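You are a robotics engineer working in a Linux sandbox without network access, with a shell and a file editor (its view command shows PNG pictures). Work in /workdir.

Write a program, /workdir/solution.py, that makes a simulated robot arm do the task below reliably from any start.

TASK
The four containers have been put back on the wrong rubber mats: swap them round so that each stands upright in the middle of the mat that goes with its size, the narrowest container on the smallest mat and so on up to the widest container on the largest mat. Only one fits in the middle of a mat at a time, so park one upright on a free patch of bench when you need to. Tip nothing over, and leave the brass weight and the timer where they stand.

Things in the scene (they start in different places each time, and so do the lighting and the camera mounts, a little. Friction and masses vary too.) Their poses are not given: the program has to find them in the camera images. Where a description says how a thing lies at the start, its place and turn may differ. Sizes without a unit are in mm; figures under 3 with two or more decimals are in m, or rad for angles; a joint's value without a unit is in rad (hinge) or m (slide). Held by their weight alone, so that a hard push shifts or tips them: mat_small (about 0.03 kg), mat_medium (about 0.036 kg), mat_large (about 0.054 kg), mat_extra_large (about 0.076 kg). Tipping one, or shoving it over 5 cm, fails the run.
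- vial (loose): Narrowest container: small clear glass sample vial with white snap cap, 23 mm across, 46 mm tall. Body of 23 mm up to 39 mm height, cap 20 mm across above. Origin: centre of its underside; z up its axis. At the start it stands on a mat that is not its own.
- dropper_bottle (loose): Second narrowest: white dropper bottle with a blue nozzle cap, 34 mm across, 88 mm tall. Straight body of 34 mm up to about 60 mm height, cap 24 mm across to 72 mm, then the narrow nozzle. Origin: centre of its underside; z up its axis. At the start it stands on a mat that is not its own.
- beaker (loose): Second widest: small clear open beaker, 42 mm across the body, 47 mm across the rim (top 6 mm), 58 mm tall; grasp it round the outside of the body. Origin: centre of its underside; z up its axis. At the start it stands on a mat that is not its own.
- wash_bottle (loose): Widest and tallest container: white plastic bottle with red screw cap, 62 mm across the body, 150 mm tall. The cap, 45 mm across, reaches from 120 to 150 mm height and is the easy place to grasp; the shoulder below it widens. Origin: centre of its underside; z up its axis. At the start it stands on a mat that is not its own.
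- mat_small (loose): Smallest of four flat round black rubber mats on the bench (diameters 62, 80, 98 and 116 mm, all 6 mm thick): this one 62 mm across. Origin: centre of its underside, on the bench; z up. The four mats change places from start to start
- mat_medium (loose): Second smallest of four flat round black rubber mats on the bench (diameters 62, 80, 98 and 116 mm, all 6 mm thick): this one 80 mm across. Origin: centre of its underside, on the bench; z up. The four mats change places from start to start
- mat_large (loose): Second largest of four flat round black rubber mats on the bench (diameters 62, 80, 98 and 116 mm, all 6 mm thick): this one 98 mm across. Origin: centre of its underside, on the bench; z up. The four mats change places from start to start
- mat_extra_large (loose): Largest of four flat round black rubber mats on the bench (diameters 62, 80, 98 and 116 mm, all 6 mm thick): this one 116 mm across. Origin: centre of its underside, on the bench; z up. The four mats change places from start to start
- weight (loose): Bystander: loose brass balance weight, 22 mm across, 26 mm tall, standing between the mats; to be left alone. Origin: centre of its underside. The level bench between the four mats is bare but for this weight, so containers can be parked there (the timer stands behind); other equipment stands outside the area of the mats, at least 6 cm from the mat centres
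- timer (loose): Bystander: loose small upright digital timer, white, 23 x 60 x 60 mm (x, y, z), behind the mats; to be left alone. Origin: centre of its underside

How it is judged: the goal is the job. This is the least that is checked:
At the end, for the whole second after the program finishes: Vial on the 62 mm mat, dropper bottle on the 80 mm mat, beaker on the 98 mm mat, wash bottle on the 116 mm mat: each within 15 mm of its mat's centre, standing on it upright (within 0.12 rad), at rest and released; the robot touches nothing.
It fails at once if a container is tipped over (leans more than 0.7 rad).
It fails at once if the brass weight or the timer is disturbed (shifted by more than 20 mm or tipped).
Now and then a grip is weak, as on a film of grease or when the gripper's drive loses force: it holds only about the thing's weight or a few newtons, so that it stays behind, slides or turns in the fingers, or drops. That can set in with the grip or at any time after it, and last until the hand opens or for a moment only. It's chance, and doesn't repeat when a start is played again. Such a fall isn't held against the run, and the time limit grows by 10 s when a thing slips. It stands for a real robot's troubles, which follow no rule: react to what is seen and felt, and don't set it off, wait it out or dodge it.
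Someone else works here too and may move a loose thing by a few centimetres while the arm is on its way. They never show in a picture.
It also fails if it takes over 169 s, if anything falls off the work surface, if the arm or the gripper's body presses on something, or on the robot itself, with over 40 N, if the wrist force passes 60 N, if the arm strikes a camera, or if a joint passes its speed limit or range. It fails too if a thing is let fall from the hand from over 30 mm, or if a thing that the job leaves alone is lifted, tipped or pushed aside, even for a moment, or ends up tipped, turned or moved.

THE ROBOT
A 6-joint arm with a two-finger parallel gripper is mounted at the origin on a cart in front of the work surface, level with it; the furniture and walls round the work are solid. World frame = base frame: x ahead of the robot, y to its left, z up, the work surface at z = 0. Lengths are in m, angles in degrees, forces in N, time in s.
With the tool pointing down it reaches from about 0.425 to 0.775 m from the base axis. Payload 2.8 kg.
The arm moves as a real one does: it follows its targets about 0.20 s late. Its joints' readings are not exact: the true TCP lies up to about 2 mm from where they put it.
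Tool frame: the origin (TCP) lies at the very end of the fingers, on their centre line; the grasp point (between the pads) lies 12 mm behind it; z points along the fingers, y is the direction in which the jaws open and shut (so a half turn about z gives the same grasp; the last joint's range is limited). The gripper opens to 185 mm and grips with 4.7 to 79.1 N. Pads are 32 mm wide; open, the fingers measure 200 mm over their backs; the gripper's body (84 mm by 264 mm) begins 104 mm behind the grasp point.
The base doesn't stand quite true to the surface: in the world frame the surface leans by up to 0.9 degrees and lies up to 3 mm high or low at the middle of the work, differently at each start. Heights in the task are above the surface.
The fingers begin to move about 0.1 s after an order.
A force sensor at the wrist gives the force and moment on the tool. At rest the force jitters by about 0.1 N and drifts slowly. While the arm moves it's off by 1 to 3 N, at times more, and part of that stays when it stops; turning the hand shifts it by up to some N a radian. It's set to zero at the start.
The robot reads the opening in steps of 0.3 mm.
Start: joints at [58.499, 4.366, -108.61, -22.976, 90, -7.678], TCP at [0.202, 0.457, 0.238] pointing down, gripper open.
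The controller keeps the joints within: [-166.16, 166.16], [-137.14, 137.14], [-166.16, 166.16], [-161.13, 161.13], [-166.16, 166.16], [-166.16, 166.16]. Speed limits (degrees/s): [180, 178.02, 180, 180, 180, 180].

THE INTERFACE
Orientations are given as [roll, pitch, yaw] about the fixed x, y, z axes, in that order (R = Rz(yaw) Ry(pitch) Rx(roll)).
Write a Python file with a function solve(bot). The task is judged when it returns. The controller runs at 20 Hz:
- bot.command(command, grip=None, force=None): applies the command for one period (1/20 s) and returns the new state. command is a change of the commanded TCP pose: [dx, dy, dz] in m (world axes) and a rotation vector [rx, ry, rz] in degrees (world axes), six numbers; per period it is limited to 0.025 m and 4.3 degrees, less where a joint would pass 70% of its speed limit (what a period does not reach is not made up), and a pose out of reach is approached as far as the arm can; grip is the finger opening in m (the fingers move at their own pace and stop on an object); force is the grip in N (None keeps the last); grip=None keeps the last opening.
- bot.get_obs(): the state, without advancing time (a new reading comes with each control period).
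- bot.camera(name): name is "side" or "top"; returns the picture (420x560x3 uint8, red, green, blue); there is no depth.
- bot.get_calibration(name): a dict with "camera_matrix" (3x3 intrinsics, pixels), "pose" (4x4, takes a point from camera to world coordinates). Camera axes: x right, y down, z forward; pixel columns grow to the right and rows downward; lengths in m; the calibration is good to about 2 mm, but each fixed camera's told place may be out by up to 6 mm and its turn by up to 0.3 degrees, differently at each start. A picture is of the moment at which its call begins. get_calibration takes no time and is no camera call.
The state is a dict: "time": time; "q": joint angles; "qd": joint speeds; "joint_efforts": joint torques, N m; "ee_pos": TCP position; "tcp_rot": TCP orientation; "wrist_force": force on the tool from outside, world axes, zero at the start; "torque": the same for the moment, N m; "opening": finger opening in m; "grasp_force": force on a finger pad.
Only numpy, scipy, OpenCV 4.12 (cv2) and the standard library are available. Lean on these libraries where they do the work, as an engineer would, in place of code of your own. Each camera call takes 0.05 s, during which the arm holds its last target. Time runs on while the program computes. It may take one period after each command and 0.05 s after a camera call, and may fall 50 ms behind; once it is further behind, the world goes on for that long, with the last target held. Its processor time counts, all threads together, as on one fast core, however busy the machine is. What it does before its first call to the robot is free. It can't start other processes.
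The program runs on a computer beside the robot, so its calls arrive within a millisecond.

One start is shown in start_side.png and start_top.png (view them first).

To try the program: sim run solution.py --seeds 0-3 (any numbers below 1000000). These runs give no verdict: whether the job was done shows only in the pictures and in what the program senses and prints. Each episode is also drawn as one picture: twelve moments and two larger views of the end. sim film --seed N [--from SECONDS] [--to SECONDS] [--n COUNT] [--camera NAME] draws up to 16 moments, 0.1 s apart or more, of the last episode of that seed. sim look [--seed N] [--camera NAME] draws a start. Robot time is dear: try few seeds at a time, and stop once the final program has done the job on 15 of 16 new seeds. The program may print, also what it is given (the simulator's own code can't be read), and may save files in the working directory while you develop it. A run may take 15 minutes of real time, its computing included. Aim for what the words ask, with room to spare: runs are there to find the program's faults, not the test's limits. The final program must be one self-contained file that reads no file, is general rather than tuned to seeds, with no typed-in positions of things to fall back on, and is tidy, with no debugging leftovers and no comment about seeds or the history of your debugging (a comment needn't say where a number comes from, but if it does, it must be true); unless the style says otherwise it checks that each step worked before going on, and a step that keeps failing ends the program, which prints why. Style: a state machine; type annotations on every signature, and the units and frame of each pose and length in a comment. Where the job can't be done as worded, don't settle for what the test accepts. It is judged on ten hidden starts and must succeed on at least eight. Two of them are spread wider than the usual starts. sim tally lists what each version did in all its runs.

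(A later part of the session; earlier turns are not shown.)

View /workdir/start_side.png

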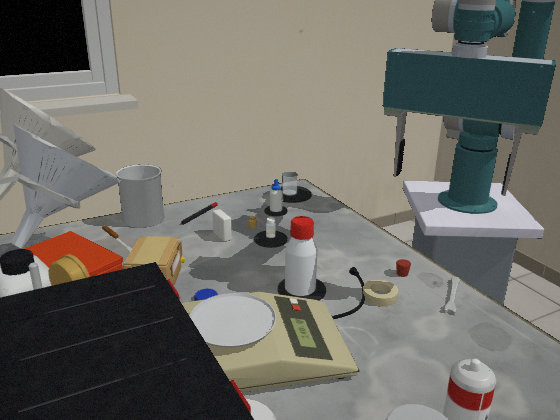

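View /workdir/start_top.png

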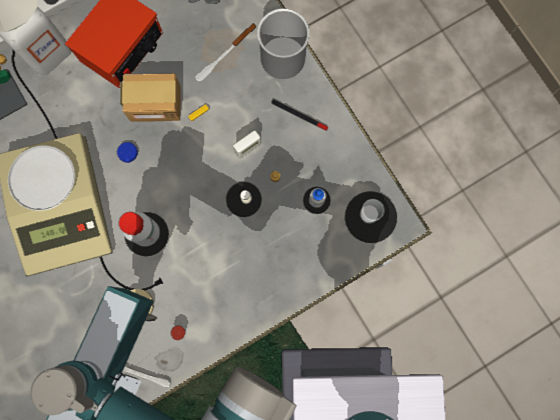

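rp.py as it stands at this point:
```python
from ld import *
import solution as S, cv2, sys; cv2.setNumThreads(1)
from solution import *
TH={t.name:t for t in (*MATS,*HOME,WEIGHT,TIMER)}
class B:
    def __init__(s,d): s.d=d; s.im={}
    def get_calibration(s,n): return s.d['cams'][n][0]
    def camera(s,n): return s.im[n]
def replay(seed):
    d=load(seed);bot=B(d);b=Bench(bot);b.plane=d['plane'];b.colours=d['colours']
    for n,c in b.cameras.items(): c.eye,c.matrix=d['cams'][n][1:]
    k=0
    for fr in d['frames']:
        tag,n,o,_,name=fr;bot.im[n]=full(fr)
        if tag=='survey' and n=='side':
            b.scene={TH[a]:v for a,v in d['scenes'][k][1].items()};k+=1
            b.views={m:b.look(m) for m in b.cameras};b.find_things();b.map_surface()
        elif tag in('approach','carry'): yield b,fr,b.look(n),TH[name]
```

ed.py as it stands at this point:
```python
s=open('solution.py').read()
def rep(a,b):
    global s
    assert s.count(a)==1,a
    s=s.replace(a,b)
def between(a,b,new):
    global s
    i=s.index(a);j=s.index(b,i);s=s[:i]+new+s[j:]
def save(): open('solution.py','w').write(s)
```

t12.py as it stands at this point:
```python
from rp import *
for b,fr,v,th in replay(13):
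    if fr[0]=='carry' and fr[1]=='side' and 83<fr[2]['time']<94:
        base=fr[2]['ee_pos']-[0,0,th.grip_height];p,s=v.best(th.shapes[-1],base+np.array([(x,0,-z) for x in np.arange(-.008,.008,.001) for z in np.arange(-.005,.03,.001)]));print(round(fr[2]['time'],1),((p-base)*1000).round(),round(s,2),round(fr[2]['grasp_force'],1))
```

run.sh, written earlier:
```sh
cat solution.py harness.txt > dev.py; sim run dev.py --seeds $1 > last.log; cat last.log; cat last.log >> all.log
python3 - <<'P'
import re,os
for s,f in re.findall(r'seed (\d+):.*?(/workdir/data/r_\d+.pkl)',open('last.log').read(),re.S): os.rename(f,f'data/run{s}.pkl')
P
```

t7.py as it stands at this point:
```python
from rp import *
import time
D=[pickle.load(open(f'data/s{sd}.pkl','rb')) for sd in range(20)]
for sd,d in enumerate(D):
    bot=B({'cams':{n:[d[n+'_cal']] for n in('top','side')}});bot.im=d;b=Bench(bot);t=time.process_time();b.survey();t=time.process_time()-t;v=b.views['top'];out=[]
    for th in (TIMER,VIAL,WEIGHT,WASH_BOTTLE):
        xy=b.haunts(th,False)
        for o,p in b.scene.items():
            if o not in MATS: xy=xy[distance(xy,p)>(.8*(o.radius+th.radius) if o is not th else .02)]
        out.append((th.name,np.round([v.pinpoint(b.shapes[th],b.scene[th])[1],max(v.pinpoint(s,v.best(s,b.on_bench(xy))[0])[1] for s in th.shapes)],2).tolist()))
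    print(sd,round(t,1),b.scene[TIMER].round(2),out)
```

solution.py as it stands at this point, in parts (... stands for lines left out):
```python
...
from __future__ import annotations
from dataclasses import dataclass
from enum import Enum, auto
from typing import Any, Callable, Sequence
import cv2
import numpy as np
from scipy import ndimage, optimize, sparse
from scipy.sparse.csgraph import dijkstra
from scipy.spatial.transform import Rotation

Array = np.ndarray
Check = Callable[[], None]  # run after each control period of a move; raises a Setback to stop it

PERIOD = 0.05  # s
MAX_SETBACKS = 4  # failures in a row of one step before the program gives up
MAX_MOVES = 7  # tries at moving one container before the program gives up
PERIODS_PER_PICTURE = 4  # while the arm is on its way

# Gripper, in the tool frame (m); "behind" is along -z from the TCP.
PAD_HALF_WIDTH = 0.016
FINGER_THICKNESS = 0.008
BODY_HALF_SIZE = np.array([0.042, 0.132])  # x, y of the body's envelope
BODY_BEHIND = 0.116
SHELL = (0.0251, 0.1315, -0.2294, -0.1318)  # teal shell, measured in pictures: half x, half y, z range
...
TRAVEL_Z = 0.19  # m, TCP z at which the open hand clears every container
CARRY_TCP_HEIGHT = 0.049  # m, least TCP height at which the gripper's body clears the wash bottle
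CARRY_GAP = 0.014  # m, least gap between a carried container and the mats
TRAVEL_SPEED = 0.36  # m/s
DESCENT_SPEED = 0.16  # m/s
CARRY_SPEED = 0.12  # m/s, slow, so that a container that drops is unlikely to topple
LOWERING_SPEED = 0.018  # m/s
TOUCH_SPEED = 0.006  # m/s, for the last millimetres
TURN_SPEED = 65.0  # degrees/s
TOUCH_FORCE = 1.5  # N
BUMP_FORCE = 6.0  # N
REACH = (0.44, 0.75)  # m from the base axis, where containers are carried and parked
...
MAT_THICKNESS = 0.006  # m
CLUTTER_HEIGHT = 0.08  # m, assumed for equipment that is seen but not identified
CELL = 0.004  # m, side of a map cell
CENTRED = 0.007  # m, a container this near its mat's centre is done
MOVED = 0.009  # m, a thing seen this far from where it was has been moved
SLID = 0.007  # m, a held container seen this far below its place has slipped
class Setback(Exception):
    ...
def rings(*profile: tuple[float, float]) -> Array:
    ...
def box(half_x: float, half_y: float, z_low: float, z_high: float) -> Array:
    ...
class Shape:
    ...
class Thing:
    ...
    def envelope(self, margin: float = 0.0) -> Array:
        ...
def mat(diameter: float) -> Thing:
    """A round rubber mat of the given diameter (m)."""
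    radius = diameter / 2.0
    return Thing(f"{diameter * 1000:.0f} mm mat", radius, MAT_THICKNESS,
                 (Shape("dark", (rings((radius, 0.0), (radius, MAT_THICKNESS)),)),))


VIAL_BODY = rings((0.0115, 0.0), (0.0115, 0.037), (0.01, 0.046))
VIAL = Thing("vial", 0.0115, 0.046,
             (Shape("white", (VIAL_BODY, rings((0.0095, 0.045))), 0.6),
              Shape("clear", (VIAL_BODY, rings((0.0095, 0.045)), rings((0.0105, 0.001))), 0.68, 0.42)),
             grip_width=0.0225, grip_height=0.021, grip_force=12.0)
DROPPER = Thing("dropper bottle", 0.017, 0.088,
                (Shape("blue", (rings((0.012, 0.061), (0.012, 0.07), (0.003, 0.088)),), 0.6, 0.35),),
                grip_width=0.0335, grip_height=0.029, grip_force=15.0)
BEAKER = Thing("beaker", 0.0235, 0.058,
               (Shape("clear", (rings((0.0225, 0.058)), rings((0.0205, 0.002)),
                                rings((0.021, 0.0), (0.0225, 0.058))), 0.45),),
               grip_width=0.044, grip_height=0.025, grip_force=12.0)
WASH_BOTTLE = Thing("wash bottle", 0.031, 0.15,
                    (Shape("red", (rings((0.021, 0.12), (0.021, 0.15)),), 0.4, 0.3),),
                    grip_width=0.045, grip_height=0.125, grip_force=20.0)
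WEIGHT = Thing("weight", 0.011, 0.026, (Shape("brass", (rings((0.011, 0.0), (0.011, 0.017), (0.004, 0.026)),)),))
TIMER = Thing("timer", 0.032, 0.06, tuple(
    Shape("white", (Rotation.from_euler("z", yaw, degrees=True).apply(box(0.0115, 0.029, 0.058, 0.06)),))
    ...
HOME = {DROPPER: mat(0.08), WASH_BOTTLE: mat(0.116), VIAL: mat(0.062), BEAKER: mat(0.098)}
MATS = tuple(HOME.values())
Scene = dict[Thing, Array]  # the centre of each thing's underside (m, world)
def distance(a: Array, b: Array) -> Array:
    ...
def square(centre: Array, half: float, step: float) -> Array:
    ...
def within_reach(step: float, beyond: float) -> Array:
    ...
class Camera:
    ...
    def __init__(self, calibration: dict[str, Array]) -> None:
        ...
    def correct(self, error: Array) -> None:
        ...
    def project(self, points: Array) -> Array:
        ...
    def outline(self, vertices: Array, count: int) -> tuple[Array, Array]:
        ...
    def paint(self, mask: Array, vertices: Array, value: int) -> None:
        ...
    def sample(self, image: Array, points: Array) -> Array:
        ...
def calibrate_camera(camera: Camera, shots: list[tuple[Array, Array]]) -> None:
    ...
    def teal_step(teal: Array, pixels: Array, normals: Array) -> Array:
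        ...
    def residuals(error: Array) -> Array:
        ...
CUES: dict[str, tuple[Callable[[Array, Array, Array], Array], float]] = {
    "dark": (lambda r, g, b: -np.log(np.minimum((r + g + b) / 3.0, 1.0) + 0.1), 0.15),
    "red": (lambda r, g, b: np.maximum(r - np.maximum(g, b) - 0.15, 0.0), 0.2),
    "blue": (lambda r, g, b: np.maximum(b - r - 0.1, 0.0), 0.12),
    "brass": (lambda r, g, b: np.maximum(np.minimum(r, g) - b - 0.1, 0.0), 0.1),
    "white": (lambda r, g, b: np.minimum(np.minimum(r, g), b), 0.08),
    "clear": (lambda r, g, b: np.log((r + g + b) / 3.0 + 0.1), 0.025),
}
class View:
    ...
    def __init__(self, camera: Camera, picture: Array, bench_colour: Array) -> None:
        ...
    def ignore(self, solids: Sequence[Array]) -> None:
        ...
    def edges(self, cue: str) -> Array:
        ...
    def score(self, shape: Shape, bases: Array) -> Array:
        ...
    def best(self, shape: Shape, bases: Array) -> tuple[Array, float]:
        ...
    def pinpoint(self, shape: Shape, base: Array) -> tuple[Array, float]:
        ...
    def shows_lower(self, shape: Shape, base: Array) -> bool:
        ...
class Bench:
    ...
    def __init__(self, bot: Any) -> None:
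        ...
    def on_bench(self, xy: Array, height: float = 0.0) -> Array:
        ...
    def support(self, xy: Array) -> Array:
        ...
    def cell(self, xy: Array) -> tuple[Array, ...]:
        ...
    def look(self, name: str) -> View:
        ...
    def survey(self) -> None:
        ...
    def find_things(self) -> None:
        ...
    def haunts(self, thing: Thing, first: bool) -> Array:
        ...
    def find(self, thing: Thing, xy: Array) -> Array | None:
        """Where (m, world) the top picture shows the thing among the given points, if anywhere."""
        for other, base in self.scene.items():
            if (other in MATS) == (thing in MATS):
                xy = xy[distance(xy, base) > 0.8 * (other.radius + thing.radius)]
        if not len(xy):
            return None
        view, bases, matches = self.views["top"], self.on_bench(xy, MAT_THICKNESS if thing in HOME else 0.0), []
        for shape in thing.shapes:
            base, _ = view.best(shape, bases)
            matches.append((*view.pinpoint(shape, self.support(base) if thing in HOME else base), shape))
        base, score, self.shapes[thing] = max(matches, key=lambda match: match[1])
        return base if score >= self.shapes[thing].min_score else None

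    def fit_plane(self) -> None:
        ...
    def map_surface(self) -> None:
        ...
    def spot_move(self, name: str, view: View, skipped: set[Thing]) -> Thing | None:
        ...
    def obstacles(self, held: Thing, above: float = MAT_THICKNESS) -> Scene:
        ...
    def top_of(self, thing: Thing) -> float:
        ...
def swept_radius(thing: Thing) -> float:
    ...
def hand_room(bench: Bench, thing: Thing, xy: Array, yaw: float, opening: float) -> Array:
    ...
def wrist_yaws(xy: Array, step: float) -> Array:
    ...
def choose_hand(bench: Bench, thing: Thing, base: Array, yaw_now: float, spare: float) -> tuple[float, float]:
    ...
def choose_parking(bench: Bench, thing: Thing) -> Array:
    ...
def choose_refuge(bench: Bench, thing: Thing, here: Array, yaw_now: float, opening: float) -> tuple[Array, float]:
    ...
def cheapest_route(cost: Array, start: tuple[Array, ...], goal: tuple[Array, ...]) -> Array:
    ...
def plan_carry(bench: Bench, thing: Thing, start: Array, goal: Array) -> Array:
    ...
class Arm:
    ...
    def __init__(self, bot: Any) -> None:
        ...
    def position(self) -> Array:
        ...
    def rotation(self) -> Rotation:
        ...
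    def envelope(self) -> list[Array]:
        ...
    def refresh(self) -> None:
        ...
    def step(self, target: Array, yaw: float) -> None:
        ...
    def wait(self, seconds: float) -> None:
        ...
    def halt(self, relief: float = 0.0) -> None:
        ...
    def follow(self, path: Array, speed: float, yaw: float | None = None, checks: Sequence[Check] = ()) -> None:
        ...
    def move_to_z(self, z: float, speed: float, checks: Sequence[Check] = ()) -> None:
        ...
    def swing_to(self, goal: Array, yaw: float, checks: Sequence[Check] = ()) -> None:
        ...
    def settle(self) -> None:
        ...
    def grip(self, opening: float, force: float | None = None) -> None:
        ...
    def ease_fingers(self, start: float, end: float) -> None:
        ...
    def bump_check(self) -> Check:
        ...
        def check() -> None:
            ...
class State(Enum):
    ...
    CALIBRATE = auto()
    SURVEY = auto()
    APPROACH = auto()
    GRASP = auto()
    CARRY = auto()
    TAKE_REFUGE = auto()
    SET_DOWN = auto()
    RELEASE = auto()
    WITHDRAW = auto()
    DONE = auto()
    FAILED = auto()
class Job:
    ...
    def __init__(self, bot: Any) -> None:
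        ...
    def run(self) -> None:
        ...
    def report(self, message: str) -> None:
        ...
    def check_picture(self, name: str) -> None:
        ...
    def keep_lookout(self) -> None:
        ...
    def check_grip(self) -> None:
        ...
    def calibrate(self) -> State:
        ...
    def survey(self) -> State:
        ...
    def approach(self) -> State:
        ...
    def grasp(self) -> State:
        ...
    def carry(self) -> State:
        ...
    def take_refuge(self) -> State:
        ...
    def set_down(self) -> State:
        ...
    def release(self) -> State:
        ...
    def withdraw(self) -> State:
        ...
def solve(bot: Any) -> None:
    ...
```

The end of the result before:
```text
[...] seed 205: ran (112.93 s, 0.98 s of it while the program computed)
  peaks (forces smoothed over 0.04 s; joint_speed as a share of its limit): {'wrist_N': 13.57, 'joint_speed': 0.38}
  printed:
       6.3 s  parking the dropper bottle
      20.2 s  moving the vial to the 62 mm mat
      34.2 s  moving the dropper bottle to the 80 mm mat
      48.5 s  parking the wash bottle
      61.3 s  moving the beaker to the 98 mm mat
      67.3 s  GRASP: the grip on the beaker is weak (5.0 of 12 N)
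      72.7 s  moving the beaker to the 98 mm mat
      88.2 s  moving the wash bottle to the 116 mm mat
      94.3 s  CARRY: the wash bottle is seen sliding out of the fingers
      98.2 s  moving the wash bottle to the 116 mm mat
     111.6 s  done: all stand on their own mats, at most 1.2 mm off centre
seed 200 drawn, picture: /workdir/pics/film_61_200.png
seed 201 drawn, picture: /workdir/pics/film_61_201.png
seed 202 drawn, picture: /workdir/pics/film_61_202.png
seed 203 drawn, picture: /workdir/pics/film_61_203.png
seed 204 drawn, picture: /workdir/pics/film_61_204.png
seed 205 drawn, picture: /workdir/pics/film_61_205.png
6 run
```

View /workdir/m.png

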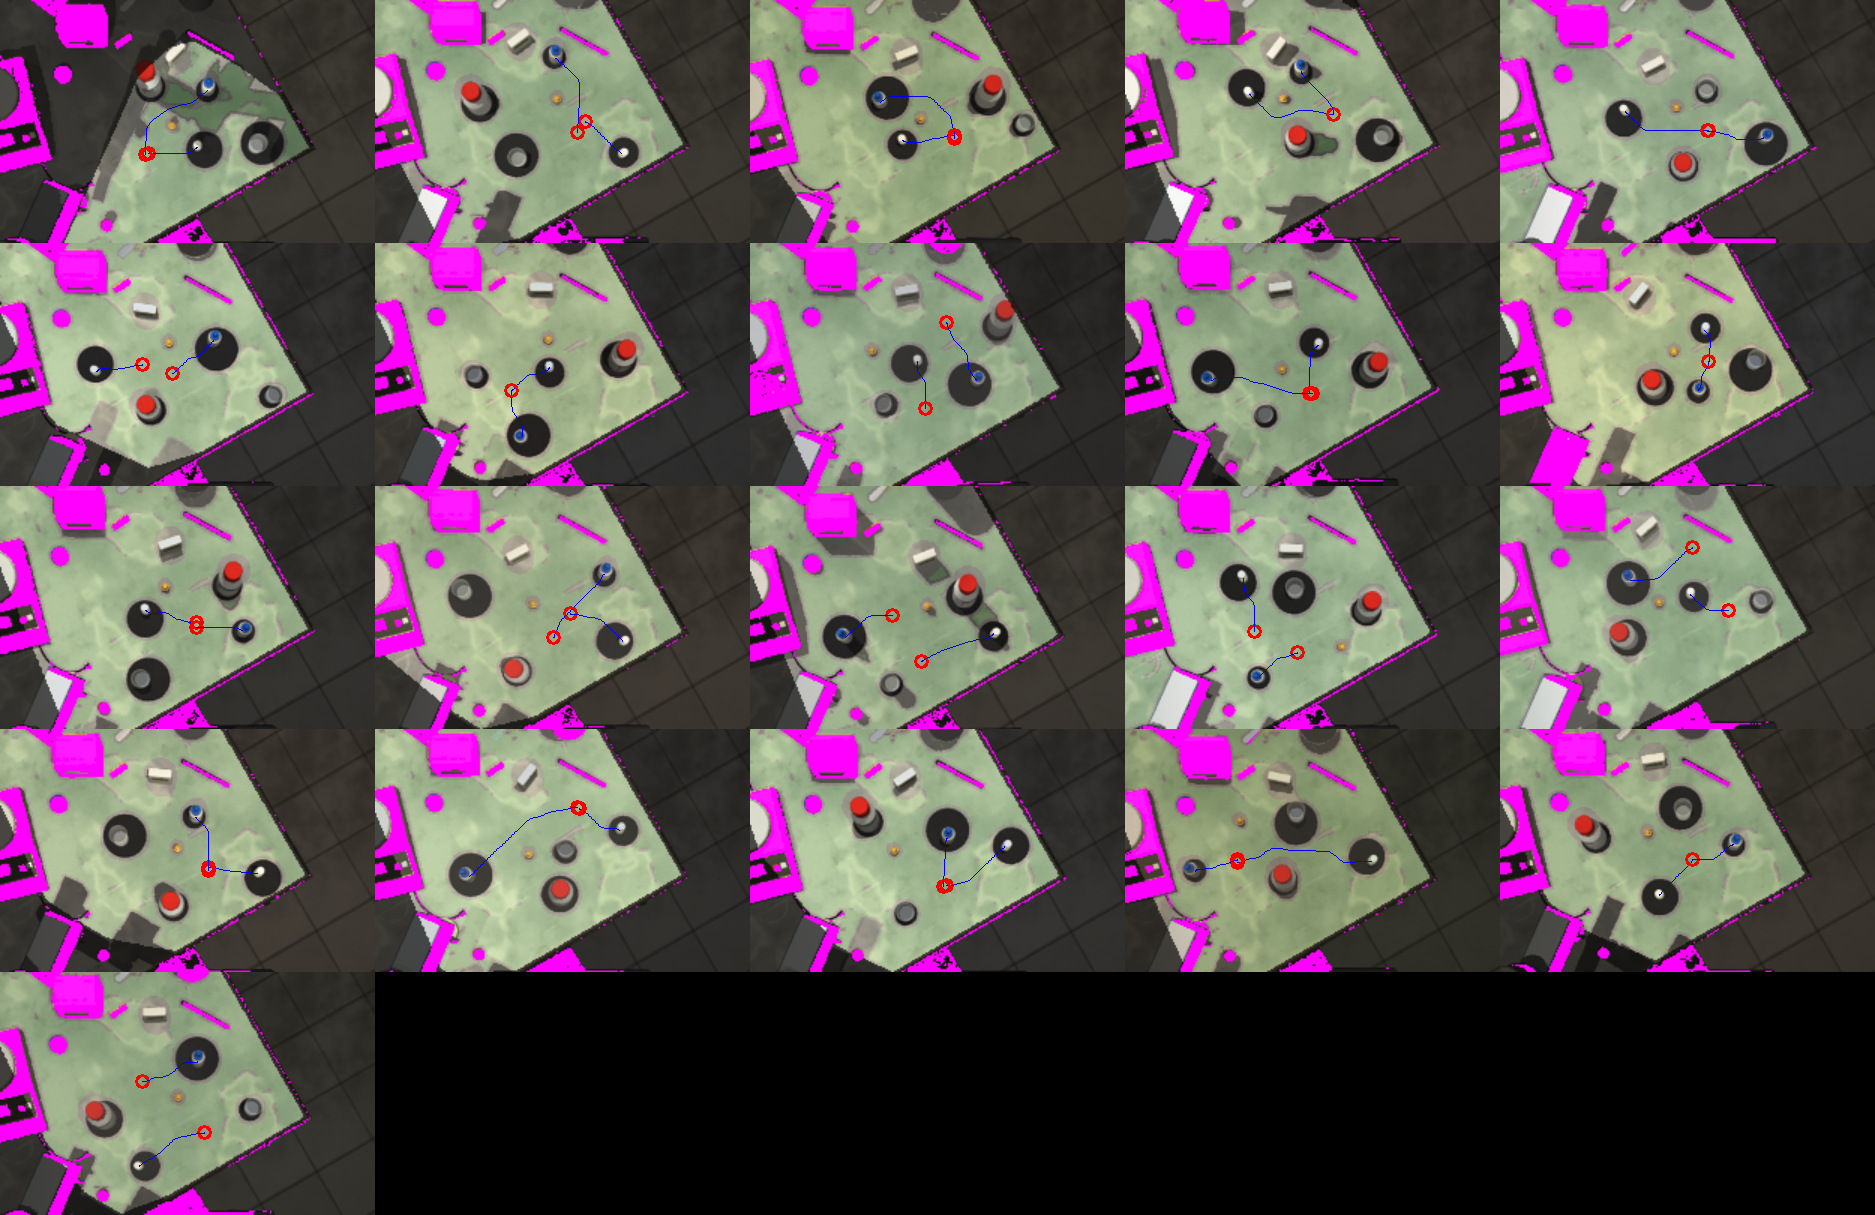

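```bash
cd /workdir; sim film --seed 205 --from 92.8 --to 95.6 --n 8; bash run.sh 201 | grep -v changed; cat > t15.py <<'E'
from rp import *
from dataclasses import replace
ims=[]
S.CUES['w2']=(lambda r,g,b:np.minimum(np.minimum(r,g),b),.04)
cap=rings((.0095,.045))
X={'white':VIAL.shapes[0],'clear':VIAL.shapes[1],'cap':Shape('white',(cap,)),'cap2':Shape('w2',(cap,)),'capclear':Shape('clear',(cap,VIAL_BODY))}
for sd in (201,3,6,8):
    d=load(sd);bot=B(d);b=Bench(bot);b.plane=d['plane'];b.colours=d['colours']
    for n,c in b.cameras.items(): c.eye,c.matrix=d['cams'][n][1:]
    last=None
    for fr,(t,sc) in zip([f for f in d['frames'] if f[0]=='survey' and f[1]=='top'],d['scenes']):
        c=sc['vial'];h=c[2]-b.on_bench(c)[2]
        if h>.003: continue
        bot.im['top']=full(fr);w=b.look('top');xy=square(c,.05,.001)
        out=[]
        for n,q in X.items():
            s=w.score(q,b.on_bench(xy));out.append((n,round(float(s[distance(xy,c)<.004].max()),2),round(float(s[distance(xy,c)>.006].max()),2)))
        print(sd,round(t),out)
        if last is None:
            u=w.camera.project(c+[0,0,.03]).astype(int)-25;ims.append(cv2.resize(full(fr)[u[1]:u[1]+50,u[0]:u[0]+50,::-1],None,fx=8,fy=8,interpolation=cv2.INTER_CUBIC));last=1
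cv2.imwrite('m.png',np.hstack(ims))
E
python3 t15.py; ls -t pics | head -3
```

View /workdir/m.png

```text
picture: /workdir/pics/part_1_205.png
seed 201: ran (118.33 s, 1.23 s of it while the program computed)
  peaks (forces smoothed over 0.04 s; joint_speed as a share of its limit): {'wrist_N': 14.25, 'joint_speed': 0.37}
  printed:
       6.3 s  parking the dropper bottle
          touch 0.4
      21.6 s  moving the wash bottle to the 116 mm mat
      25.9 s  GRASP: the grip on the wash bottle is weak (9.6 of 20 N)
      30.0 s  moving the wash bottle to the 116 mm mat
      34.3 s  GRASP: the grip on the wash bottle is weak (5.0 of 20 N)
      38.4 s  moving the wash bottle to the 116 mm mat
          touch 10.4
      52.6 s  moving the dropper bottle to the 80 mm mat
          touch 0.4
      66.6 s  parking the vial
          touch 0.7
      81.7 s  moving the beaker to the 98 mm mat
          touch 0.8
     100.1 s  moving the vial to the 62 mm mat
          touch 0.6
     117.0 s  done: all stand on their own mats, at most 2.3 mm off centre
    final mm [0.2, 1.0, 1.3, 2.3] plane [ 0.0019  0.0087 -0.0069]
    /workdir/data/r_1799221115454219450.pkl
seed 201 drawn, picture: /workdir/pics/film_62_201.png
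1 run
201 82 [('white', 0.63, 0.35), ('clear', 0.61, 0.39), ('cap', 0.91, 0.62), ('cap2', 0.95, 0.68), ('capclear', 0.76, 0.36)]
201 100 [('white', 0.63, 0.35), ('clear', 0.61, 0.39), ('cap', 0.91, 0.62), ('cap2', 0.96, 0.68), ('capclear', 0.76, 0.37)]
3 79 [('white', 0.82, 0.41), ('clear', 0.7, 0.39), ('cap', 0.93, 0.58), ('cap2', 0.97, 0.61), ('capclear', 0.82, 0.35)]
3 95 [('white', 0.82, 0.41), ('clear', 0.7, 0.39), ('cap', 0.93, 0.58), ('cap2', 0.97, 0.61), ('capclear', 0.82, 0.36)]
6 81 [('white', 0.79, 0.3), ('clear', 0.77, 0.43), ('cap', 0.9, 0.53), ('cap2', 0.96, 0.58), ('capclear', 0.8, 0.39)]
6 95 [('white', 0.79, 0.3), ('clear', 0.78, 0.43), ('cap', 0.9, 0.53), ('cap2', 0.96, 0.59), ('capclear', 0.79, 0.39)]
6 99 [('white', 0.79, 0.3), ('clear', 0.78, 0.43), ('cap', 0.9, 0.53), ('cap2', 0.96, 0.59), ('capclear', 0.8, 0.4)]
6 103 [('white', 0.79, 0.3), ('clear', 0.77, 0.42), ('cap', 0.9, 0.53), ('cap2', 0.96, 0.59), ('capclear', 0.79, 0.39)]
6 106 [('white', 0.79, 0.3), ('clear', 0.77, 0.42), ('cap', 0.9, 0.53), ('cap2', 0.96, 0.59), ('capclear', 0.79, 0.39)]
8 49 [('white', 0.74, 0.38), ('clear', 0.71, 0.42), ('cap', 0.91, 0.62), ('cap2', 0.96, 0.67), ('capclear', 0.79, 0.44)]
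8 63 [('white', 0.74, 0.38), ('clear', 0.71, 0.42), ('cap', 0.91, 0.62), ('cap2', 0.96, 0.67), ('capclear', 0.79, 0.44)]
8 76 [('white', 0.7, 0.39), ('clear', 0.67, 0.37), ('cap', 0.89, 0.62), ('cap2', 0.94, 0.66), ('capclear', 0.75, 0.4)]
film_62_201.png
part_1_205.png
film_61_205.png
```

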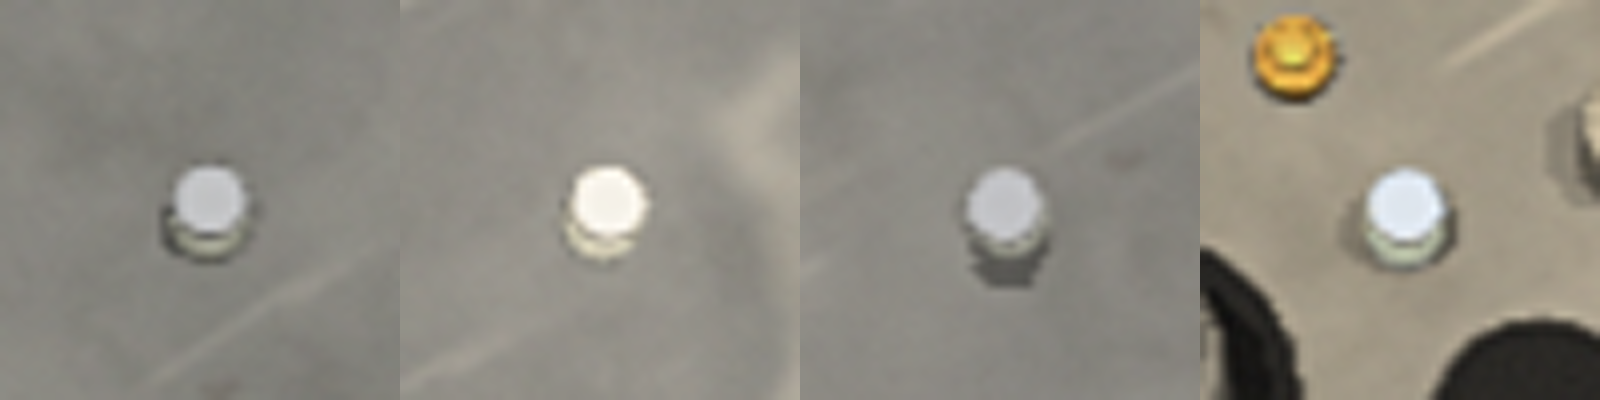

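```bash
cd /workdir; python3 - <<'E'
from ed import *
between("VIAL_BODY = ","DROPPER = Thing",'''VIAL_BODY = rings((0.0115, 0.0), (0.0115, 0.037), (0.01, 0.046))
VIAL_LID = rings((0.0095, 0.045))
VIAL = Thing("vial", 0.0115, 0.046,
             (Shape("white", (VIAL_BODY, VIAL_LID), 0.6),  # on a mat
              Shape("white", (VIAL_LID,), 0.72, 0.75),  # on bare bench, where the glass hardly shows
              Shape("clear", (VIAL_BODY, VIAL_LID, rings((0.0105, 0.001))), 0.6, 0.42)),  # in the shade
             grip_width=0.0225, grip_height=0.021, grip_force=12.0)
''')
rep("key=lambda match: match[1])","key=lambda match: match[1] - match[2].min_score)")
rep("MAX_SETBACKS = 4","MAX_SETBACKS = 5")
rep("MAX_MOVES = 7","MAX_MOVES = 9")
save()
E
cat > t12.py <<'E'
from rp import *
for b,fr,v,th in replay(201):
    if fr[0]=='carry' and fr[1]=='side' and 39<fr[2]['time']<52:
        base=fr[2]['ee_pos']-[0,0,th.grip_height];p,s=v.best(th.shapes[-1],base+np.array([(x,0,-z) for x in np.arange(-.008,.008,.001) for z in np.arange(-.005,.03,.001)]));print(round(fr[2]['time'],1),((p-base)*1000).round(),round(s,2),round(fr[2]['grasp_force'],1))
print([(t,round(o['time'],2),round(o['grasp_force'],1),round(o['ee_pos'][2],4)) for t,o in load(201)['log'] if 39<o['time']<52 and t in('carry','set_down') and o['grasp_force']<19.7])
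for sd in (201,3,6,8,9):
    d=load(sd);last=None;out=[];k=0
    for b,fr,v,th in replay(sd):
        if b.views['top'] is not last:
            last=b.views['top'];ref=[s for t,s in d['scenes'] if t<fr[2]['time']][-1]['vial'];out.append((VIAL.shapes.index(b.shapes[VIAL]),round(float(distance(ref,b.scene[VIAL]))*1000,1)))
    print(sd,out)
E
python3 t12.py;  OMP_NUM_THREADS=1 python3 t6.py 3 6 8 201 14| grep -v "^(" ; python3 - <<'E'
from rp import *
for sd in [106]+list(range(20)):
    d=pickle.load(open(f'data/s{sd}.pkl','rb'));bot=B({'cams':{n:[d[n+'_cal']] for n in('top','side')}});bot.im=d;b=Bench(bot);b.survey();print((VIAL.shapes.index(b.shapes[VIAL]),round(b.views['top'].pinpoint(VIAL.shapes[0],b.scene[VIAL])[1],2)),end=' ')
E
```

View /workdir/pics/part_1_205.png

```text
42.9 [ 0.  0. -1.] 0.52 20.0
43.4 [ 0.  0. -1.] 0.53 20.0
43.6 [0. 0. 0.] 0.52 20.0
44.1 [ 0.  0. -1.] 0.53 20.0
44.4 [ 0.  0. -1.] 0.52 20.0
44.9 [0. 0. 0.] 0.52 20.0
45.1 [ 0.  0. -1.] 0.53 20.0
45.6 [ 0.  0. -1.] 0.54 20.0
45.9 [ 0.  0. -1.] 0.52 20.0
46.4 [ 0.  0. -1.] 0.53 20.0
46.6 [ 0.  0. -1.] 0.52 20.0
47.1 [ 0.  0. -1.] 0.52 20.0
47.4 [ 0.  0. -1.] 0.53 20.0
47.9 [0. 0. 0.] 0.52 20.0
[('set_down', 48.29, 11.7, np.float64(0.1387)), ('set_down', 48.34, 10.1, np.float64(0.1386)), ('set_down', 48.39, 9.9, np.float64(0.1385)), ('set_down', 48.44, 9.9, np.float64(0.138)), ('set_down', 48.49, 9.9, np.float64(0.1371)), ('set_down', 48.54, 9.9, np.float64(0.1371)), ('set_down', 48.59, 9.9, np.float64(0.1366)), ('set_down', 48.64, 9.9, np.float64(0.1362))]
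201 [(0, 0.0), (0, 0.0), (0, 0.0), (0, 0.0), (0, 0.0), (0, 0.0), (1, 0.5), (1, 0.5)]
3 [(0, 0.7), (0, 0.7), (0, 0.7), (0, 0.7), (0, 0.7), (1, 0.7), (1, 0.7)]
6 [(0, 0.0), (0, 0.0), (0, 0.5), (0, 0.5), (0, 0.5), (0, 0.0), (0, 0.5), (0, 0.5), (0, 0.5), (0, 0.5), (0, 0.5)]
8 [(0, 0.0), (0, 0.0), (0, 0.0), (1, 1.0), (1, 1.0), (1, 1.0), (0, 0.0), (0, 0.0), (0, 0.0)]
9 [(0, 0.0), (0, 0.0), (0, 0.0), (0, 0.0), (0, 0.0)]
ms 1247 27.16
(0, 0.93) (0, 0.97) (0, 0.97) (0, 0.97) (0, 0.97) (0, 0.96) (0, 0.96) (0, 0.95) (0, 0.97) (0, 0.96) (0, 0.96) (0, 0.96) (0, 0.97) (0, 0.97) (0, 0.97) (0, 0.96) (0, 0.95) (0, 0.96) (0, 0.96) (0, 0.97) (0, 0.96)
```

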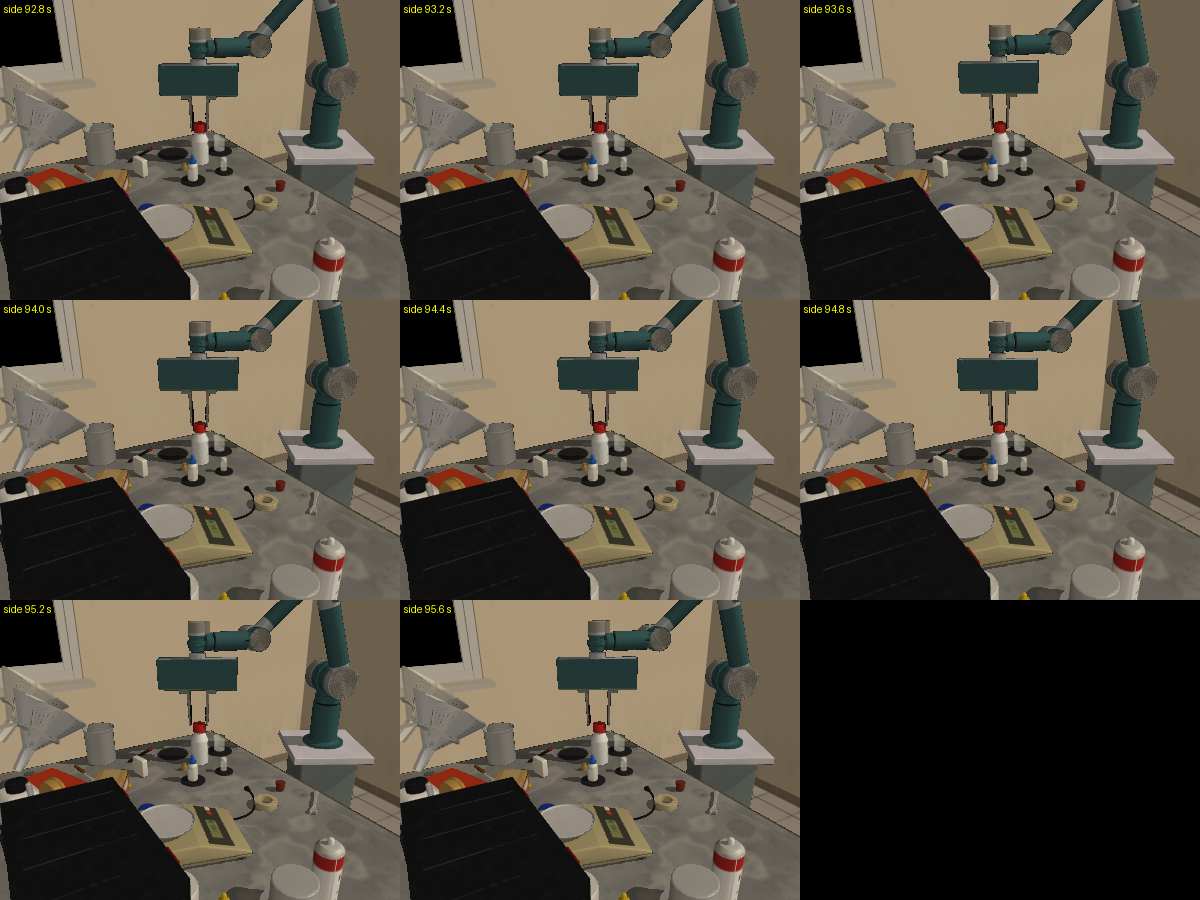

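```bash
cd /workdir; md5sum solution.py; sim run solution.py --seeds 300-307 | tee final.log | grep -v "moving the\|parking the\|printed"
```

```text
7815842b235971ef9b1c364598a8e54b  solution.py
seed 300: ran (105.19 s, 1.09 s of it while the program computed)
  peaks (forces smoothed over 0.04 s; joint_speed as a share of its limit): {'wrist_N': 13.1, 'joint_speed': 0.39}
      11.3 s  GRASP: the grip on the dropper bottle is weak (2.3 of 15 N)
      68.5 s  GRASP: the grip on the vial is weak (0.9 of 12 N)
     103.9 s  done: all stand on their own mats, at most 2.7 mm off centre
seed 301: ran (106.38 s, 1.08 s of it while the program computed)
  peaks (forces smoothed over 0.04 s; joint_speed as a share of its limit): {'wrist_N': 11.29, 'joint_speed': 0.49}
      27.5 s  GRASP: the grip on the vial is weak (5.4 of 12 N)
     105.1 s  done: all stand on their own mats, at most 1.6 mm off centre
seed 302: ran (96.13 s, 0.88 s of it while the program computed)
  peaks (forces smoothed over 0.04 s; joint_speed as a share of its limit): {'wrist_N': 9.64, 'joint_speed': 0.35}
      75.8 s  GRASP: the grip on the dropper bottle is weak (2.4 of 15 N)
      94.8 s  done: all stand on their own mats, at most 1.2 mm off centre
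seed 303: ran (92.36 s, 1.01 s of it while the program computed)
  peaks (forces smoothed over 0.04 s; joint_speed as a share of its limit): {'wrist_N': 16.52, 'joint_speed': 0.48}
      40.2 s  GRASP: the grip on the beaker is weak (7.8 of 12 N)
      91.1 s  done: all stand on their own mats, at most 1.4 mm off centre
seed 304: ran (91.36 s, 1.16 s of it while the program computed)
  peaks (forces smoothed over 0.04 s; joint_speed as a share of its limit): {'wrist_N': 16.12, 'joint_speed': 0.38}
      11.3 s  GRASP: the grip on the dropper bottle is weak (2.1 of 15 N)
      90.1 s  done: all stand on their own mats, at most 1.3 mm off centre
seed 305: ran (92.46 s, 1.06 s of it while the program computed)
  peaks (forces smoothed over 0.04 s; joint_speed as a share of its limit): {'wrist_N': 15.48, 'joint_speed': 0.55}
      72.5 s  GRASP: the grip on the dropper bottle is weak (1.5 of 15 N)
      91.2 s  done: all stand on their own mats, at most 0.9 mm off centre
seed 306: ran (88.67 s, 0.97 s of it while the program computed)
  peaks (forces smoothed over 0.04 s; joint_speed as a share of its limit): {'wrist_N': 13.23, 'joint_speed': 0.39}
      87.4 s  done: all stand on their own mats, at most 2.2 mm off centre
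seed 307: ran (99.17 s, 0.97 s of it while the program computed)
  peaks (forces smoothed over 0.04 s; joint_speed as a share of its limit): {'wrist_N': 11.3, 'joint_speed': 0.36}
      97.9 s  done: all stand on their own mats, at most 1.5 mm off centre
seed 300 drawn, picture: /workdir/pics/film_70_300.png
seed 301 drawn, picture: /workdir/pics/film_70_301.png
seed 302 drawn, picture: /workdir/pics/film_70_302.png
seed 303 drawn, picture: /workdir/pics/film_70_303.png
seed 304 drawn, picture: /workdir/pics/film_70_304.png
seed 305 drawn, picture: /workdir/pics/film_70_305.png
seed 306 drawn, picture: /workdir/pics/film_70_306.png
seed 307 drawn, picture: /workdir/pics/film_70_307.png
8 run
```

```bash
cd /workdir; sim run solution.py --seeds 308-315 | tee -a final.log | grep -v "moving the\|parking the\|printed"; python3 - <<'E'
import cv2,glob,numpy as np
T=[];S=[]
for s in range(300,316):
    im=cv2.imread(sorted(glob.glob(f'pics/film_*_{s}.png'))[-1]);t=im[770:1030,120:470].copy();u=im[810:1010,770:1010];cv2.putText(t,str(s),(4,250),0,.7,(0,255,255),2)
    T.append(np.hstack([t,cv2.resize(u,(312,260))]))
T+=[T[0]*0]*2
cv2.imwrite('m.png',np.vstack([np.hstack(T[i:i+3]) for i in range(0,18,3)]))
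E
sim tally
```

View /workdir/m.png

```text
seed 308: ran (100.0 s, 1.05 s of it while the program computed)
  peaks (forces smoothed over 0.04 s; joint_speed as a share of its limit): {'wrist_N': 14.04, 'joint_speed': 0.53}
      98.7 s  done: all stand on their own mats, at most 1.7 mm off centre
seed 309: ran (109.47 s, 1.02 s of it while the program computed)
  peaks (forces smoothed over 0.04 s; joint_speed as a share of its limit): {'wrist_N': 12.91, 'joint_speed': 0.34}
      27.4 s  CARRY: the grip on the vial is weak (8.9 of 12 N)
     108.2 s  done: all stand on their own mats, at most 2.1 mm off centre
seed 310: ran (94.1 s, 1.1 s of it while the program computed)
  peaks (forces smoothed over 0.04 s; joint_speed as a share of its limit): {'wrist_N': 14.72, 'joint_speed': 0.37}
      42.4 s  CARRY: the grip on the beaker is weak (7.1 of 12 N)
      43.6 s  SET_DOWN: the beaker was not felt to touch down
      92.8 s  done: all stand on their own mats, at most 2.9 mm off centre
seed 311: ran (121.08 s, 1.23 s of it while the program computed)
  peaks (forces smoothed over 0.04 s; joint_speed as a share of its limit): {'wrist_N': 16.82, 'joint_speed': 0.35}
      31.7 s  CARRY: the grip on the wash bottle is weak (16.6 of 20 N)
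      69.6 s  GRASP: the grip on the vial is weak (1.4 of 12 N)
     119.8 s  done: all stand on their own mats, at most 1.8 mm off centre
seed 312: ran (87.68 s, 0.88 s of it while the program computed)
  peaks (forces smoothed over 0.04 s; joint_speed as a share of its limit): {'wrist_N': 11.2, 'joint_speed': 0.38}
      86.4 s  done: all stand on their own mats, at most 2.4 mm off centre
seed 313: ran (80.65 s, 0.85 s of it while the program computed)
  peaks (forces smoothed over 0.04 s; joint_speed as a share of its limit): {'wrist_N': 20.85, 'joint_speed': 0.37}
      79.3 s  done: all stand on their own mats, at most 0.7 mm off centre
seed 314: ran (102.38 s, 1.08 s of it while the program computed)
  peaks (forces smoothed over 0.04 s; joint_speed as a share of its limit): {'wrist_N': 8.74, 'joint_speed': 0.38}
     101.1 s  done: all stand on their own mats, at most 1.4 mm off centre
seed 315: ran (99.25 s, 1.1 s of it while the program computed)
  peaks (forces smoothed over 0.04 s; joint_speed as a share of its limit): {'wrist_N': 9.89, 'joint_speed': 0.45}
      98.0 s  done: all stand on their own mats, at most 2.3 mm off centre
seed 308 drawn, picture: /workdir/pics/film_78_308.png
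seed 309 drawn, picture: /workdir/pics/film_78_309.png
seed 310 drawn, picture: /workdir/pics/film_78_310.png
seed 311 drawn, picture: /workdir/pics/film_78_311.png
seed 312 drawn, picture: /workdir/pics/film_78_312.png
seed 313 drawn, picture: /workdir/pics/film_78_313.png
seed 314 drawn, picture: /workdir/pics/film_78_314.png
seed 315 drawn, picture: /workdir/pics/film_78_315.png
8 run
version 1, grab.py: 2 runs, on seeds 0-1; peak wrist force 0 N, highest fall 0 mm, largest shift of a thing to be left alone 0 mm
version 2, grab.py: 21 runs, on seeds 0-19,106; peak wrist force 0 N, highest fall 0 mm, largest shift of a thing to be left alone 0 mm
version 3, ex1.py: 1 runs, on seeds 0; peak wrist force 1 N, highest fall 0 mm, largest shift of a thing to be left alone 0 mm
version 4, ex2.py: 5 runs, on seeds 1-5; peak wrist force 1 N, highest fall 0 mm, largest shift of a thing to be left alone 0 mm
version 5, dev.py: 3 runs, on seeds 0-2; peak wrist force 35 N, highest fall 0 mm, largest shift of a thing to be left alone 0 mm
version 6, dev.py: 4 runs, on seeds 3-6; peak wrist force 24 N, highest fall 0 mm, largest shift of a thing to be left alone 0 mm
version 7, dev.py: 6 runs, on seeds 7-12; peak wrist force 21 N, highest fall 2 mm, largest shift of a thing to be left alone 0 mm
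version 8, dev.py: 2 runs, on seeds 13-14; peak wrist force 18 N, highest fall 13 mm, largest shift of a thing to be left alone 0 mm
version 9, solution.py: 10 runs, on seeds 100-109; peak wrist force 18 N, highest fall 0 mm, largest shift of a thing to be left alone 0 mm
version 10, solution.py: 7 runs, on seeds 106,200-205; peak wrist force 18 N, highest fall 0 mm, largest shift of a thing to be left alone 0 mm
version 11, dev.py: 1 runs, on seeds 201; peak wrist force 14 N, highest fall 0 mm, largest shift of a thing to be left alone 0 mm
version 12, solution.py as it stands: 16 runs, on seeds 300-315; peak wrist force 21 N, highest fall 0 mm, largest shift of a thing to be left alone 0 mm
```

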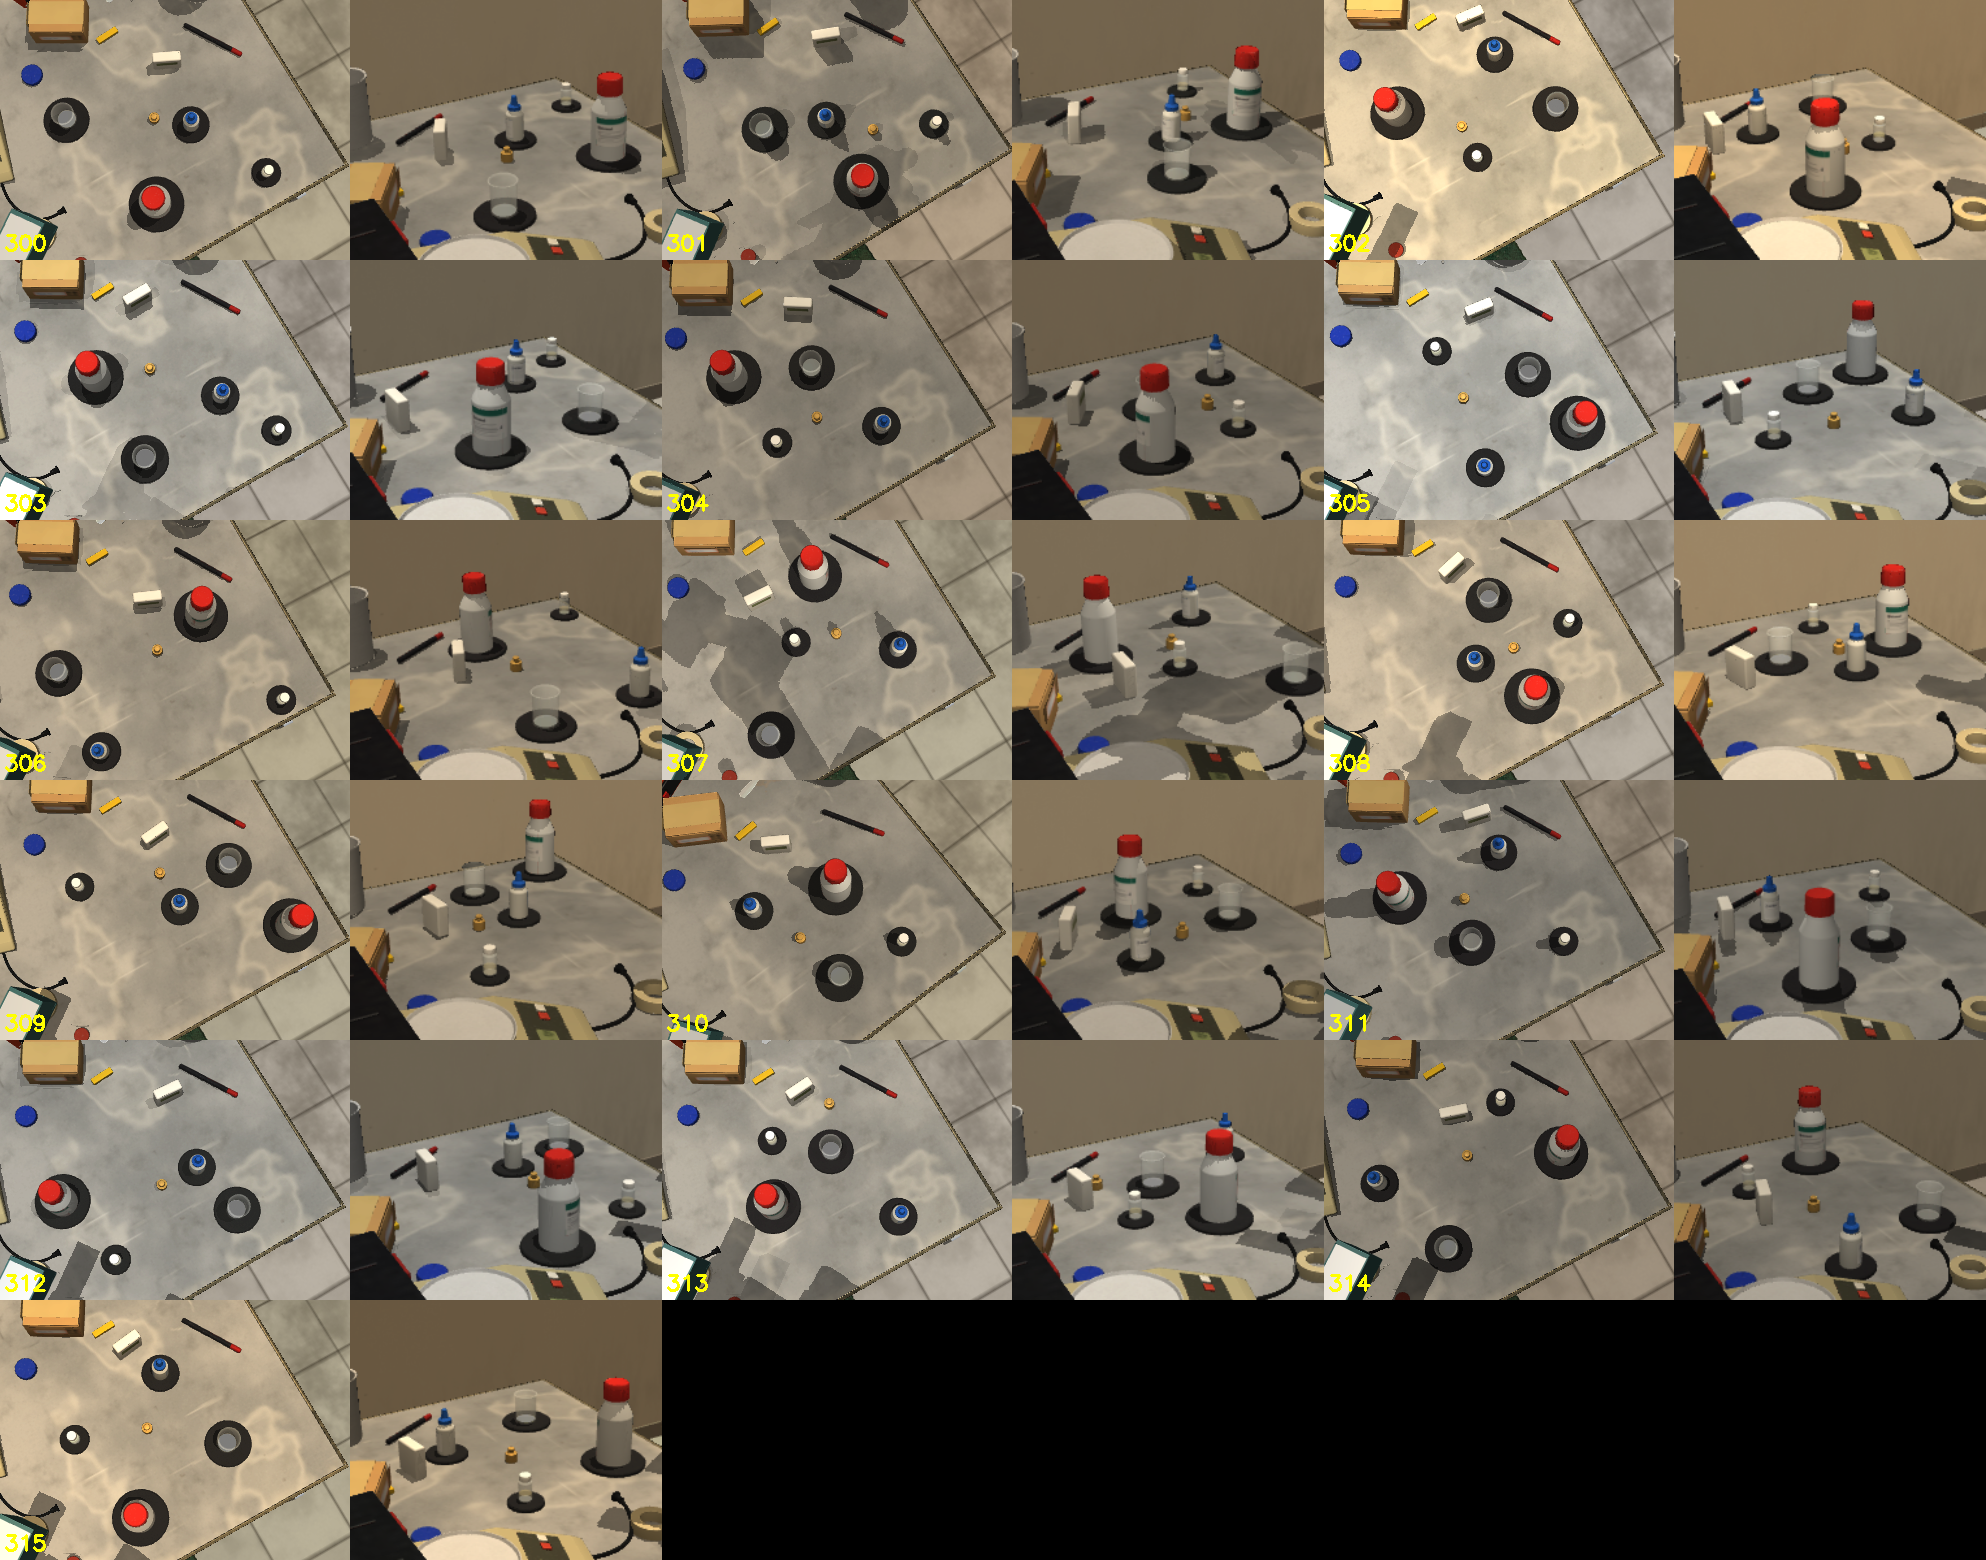

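```bash
cd /workdir; mkdir -p scratch; mv t*.py ex*.py grab.py vis.py ld.py rp.py ed.py dev.py *.txt *.sh *.log m.png o.png data scratch/; rm -rf __pycache__; md5sum solution.py; python3 - <<'E'
import ast
t=ast.parse(open('solution.py').read())
print('unannotated:',[f.name for f in ast.walk(t) if isinstance(f,ast.FunctionDef) and (f.returns is None or any(a.annotation is None and a.arg!='self' for a in f.args.args))])
E
grep -n -i "seed\|open(\|print(\|debug" solution.py; ls
```

```text
7815842b235971ef9b1c364598a8e54b  solution.py
unannotated: []
826:        print(f"{self.bot.get_obs()['time']:6.1f} s  {message}")
pics
scratch
solution.py
start_side.png
start_top.png
```

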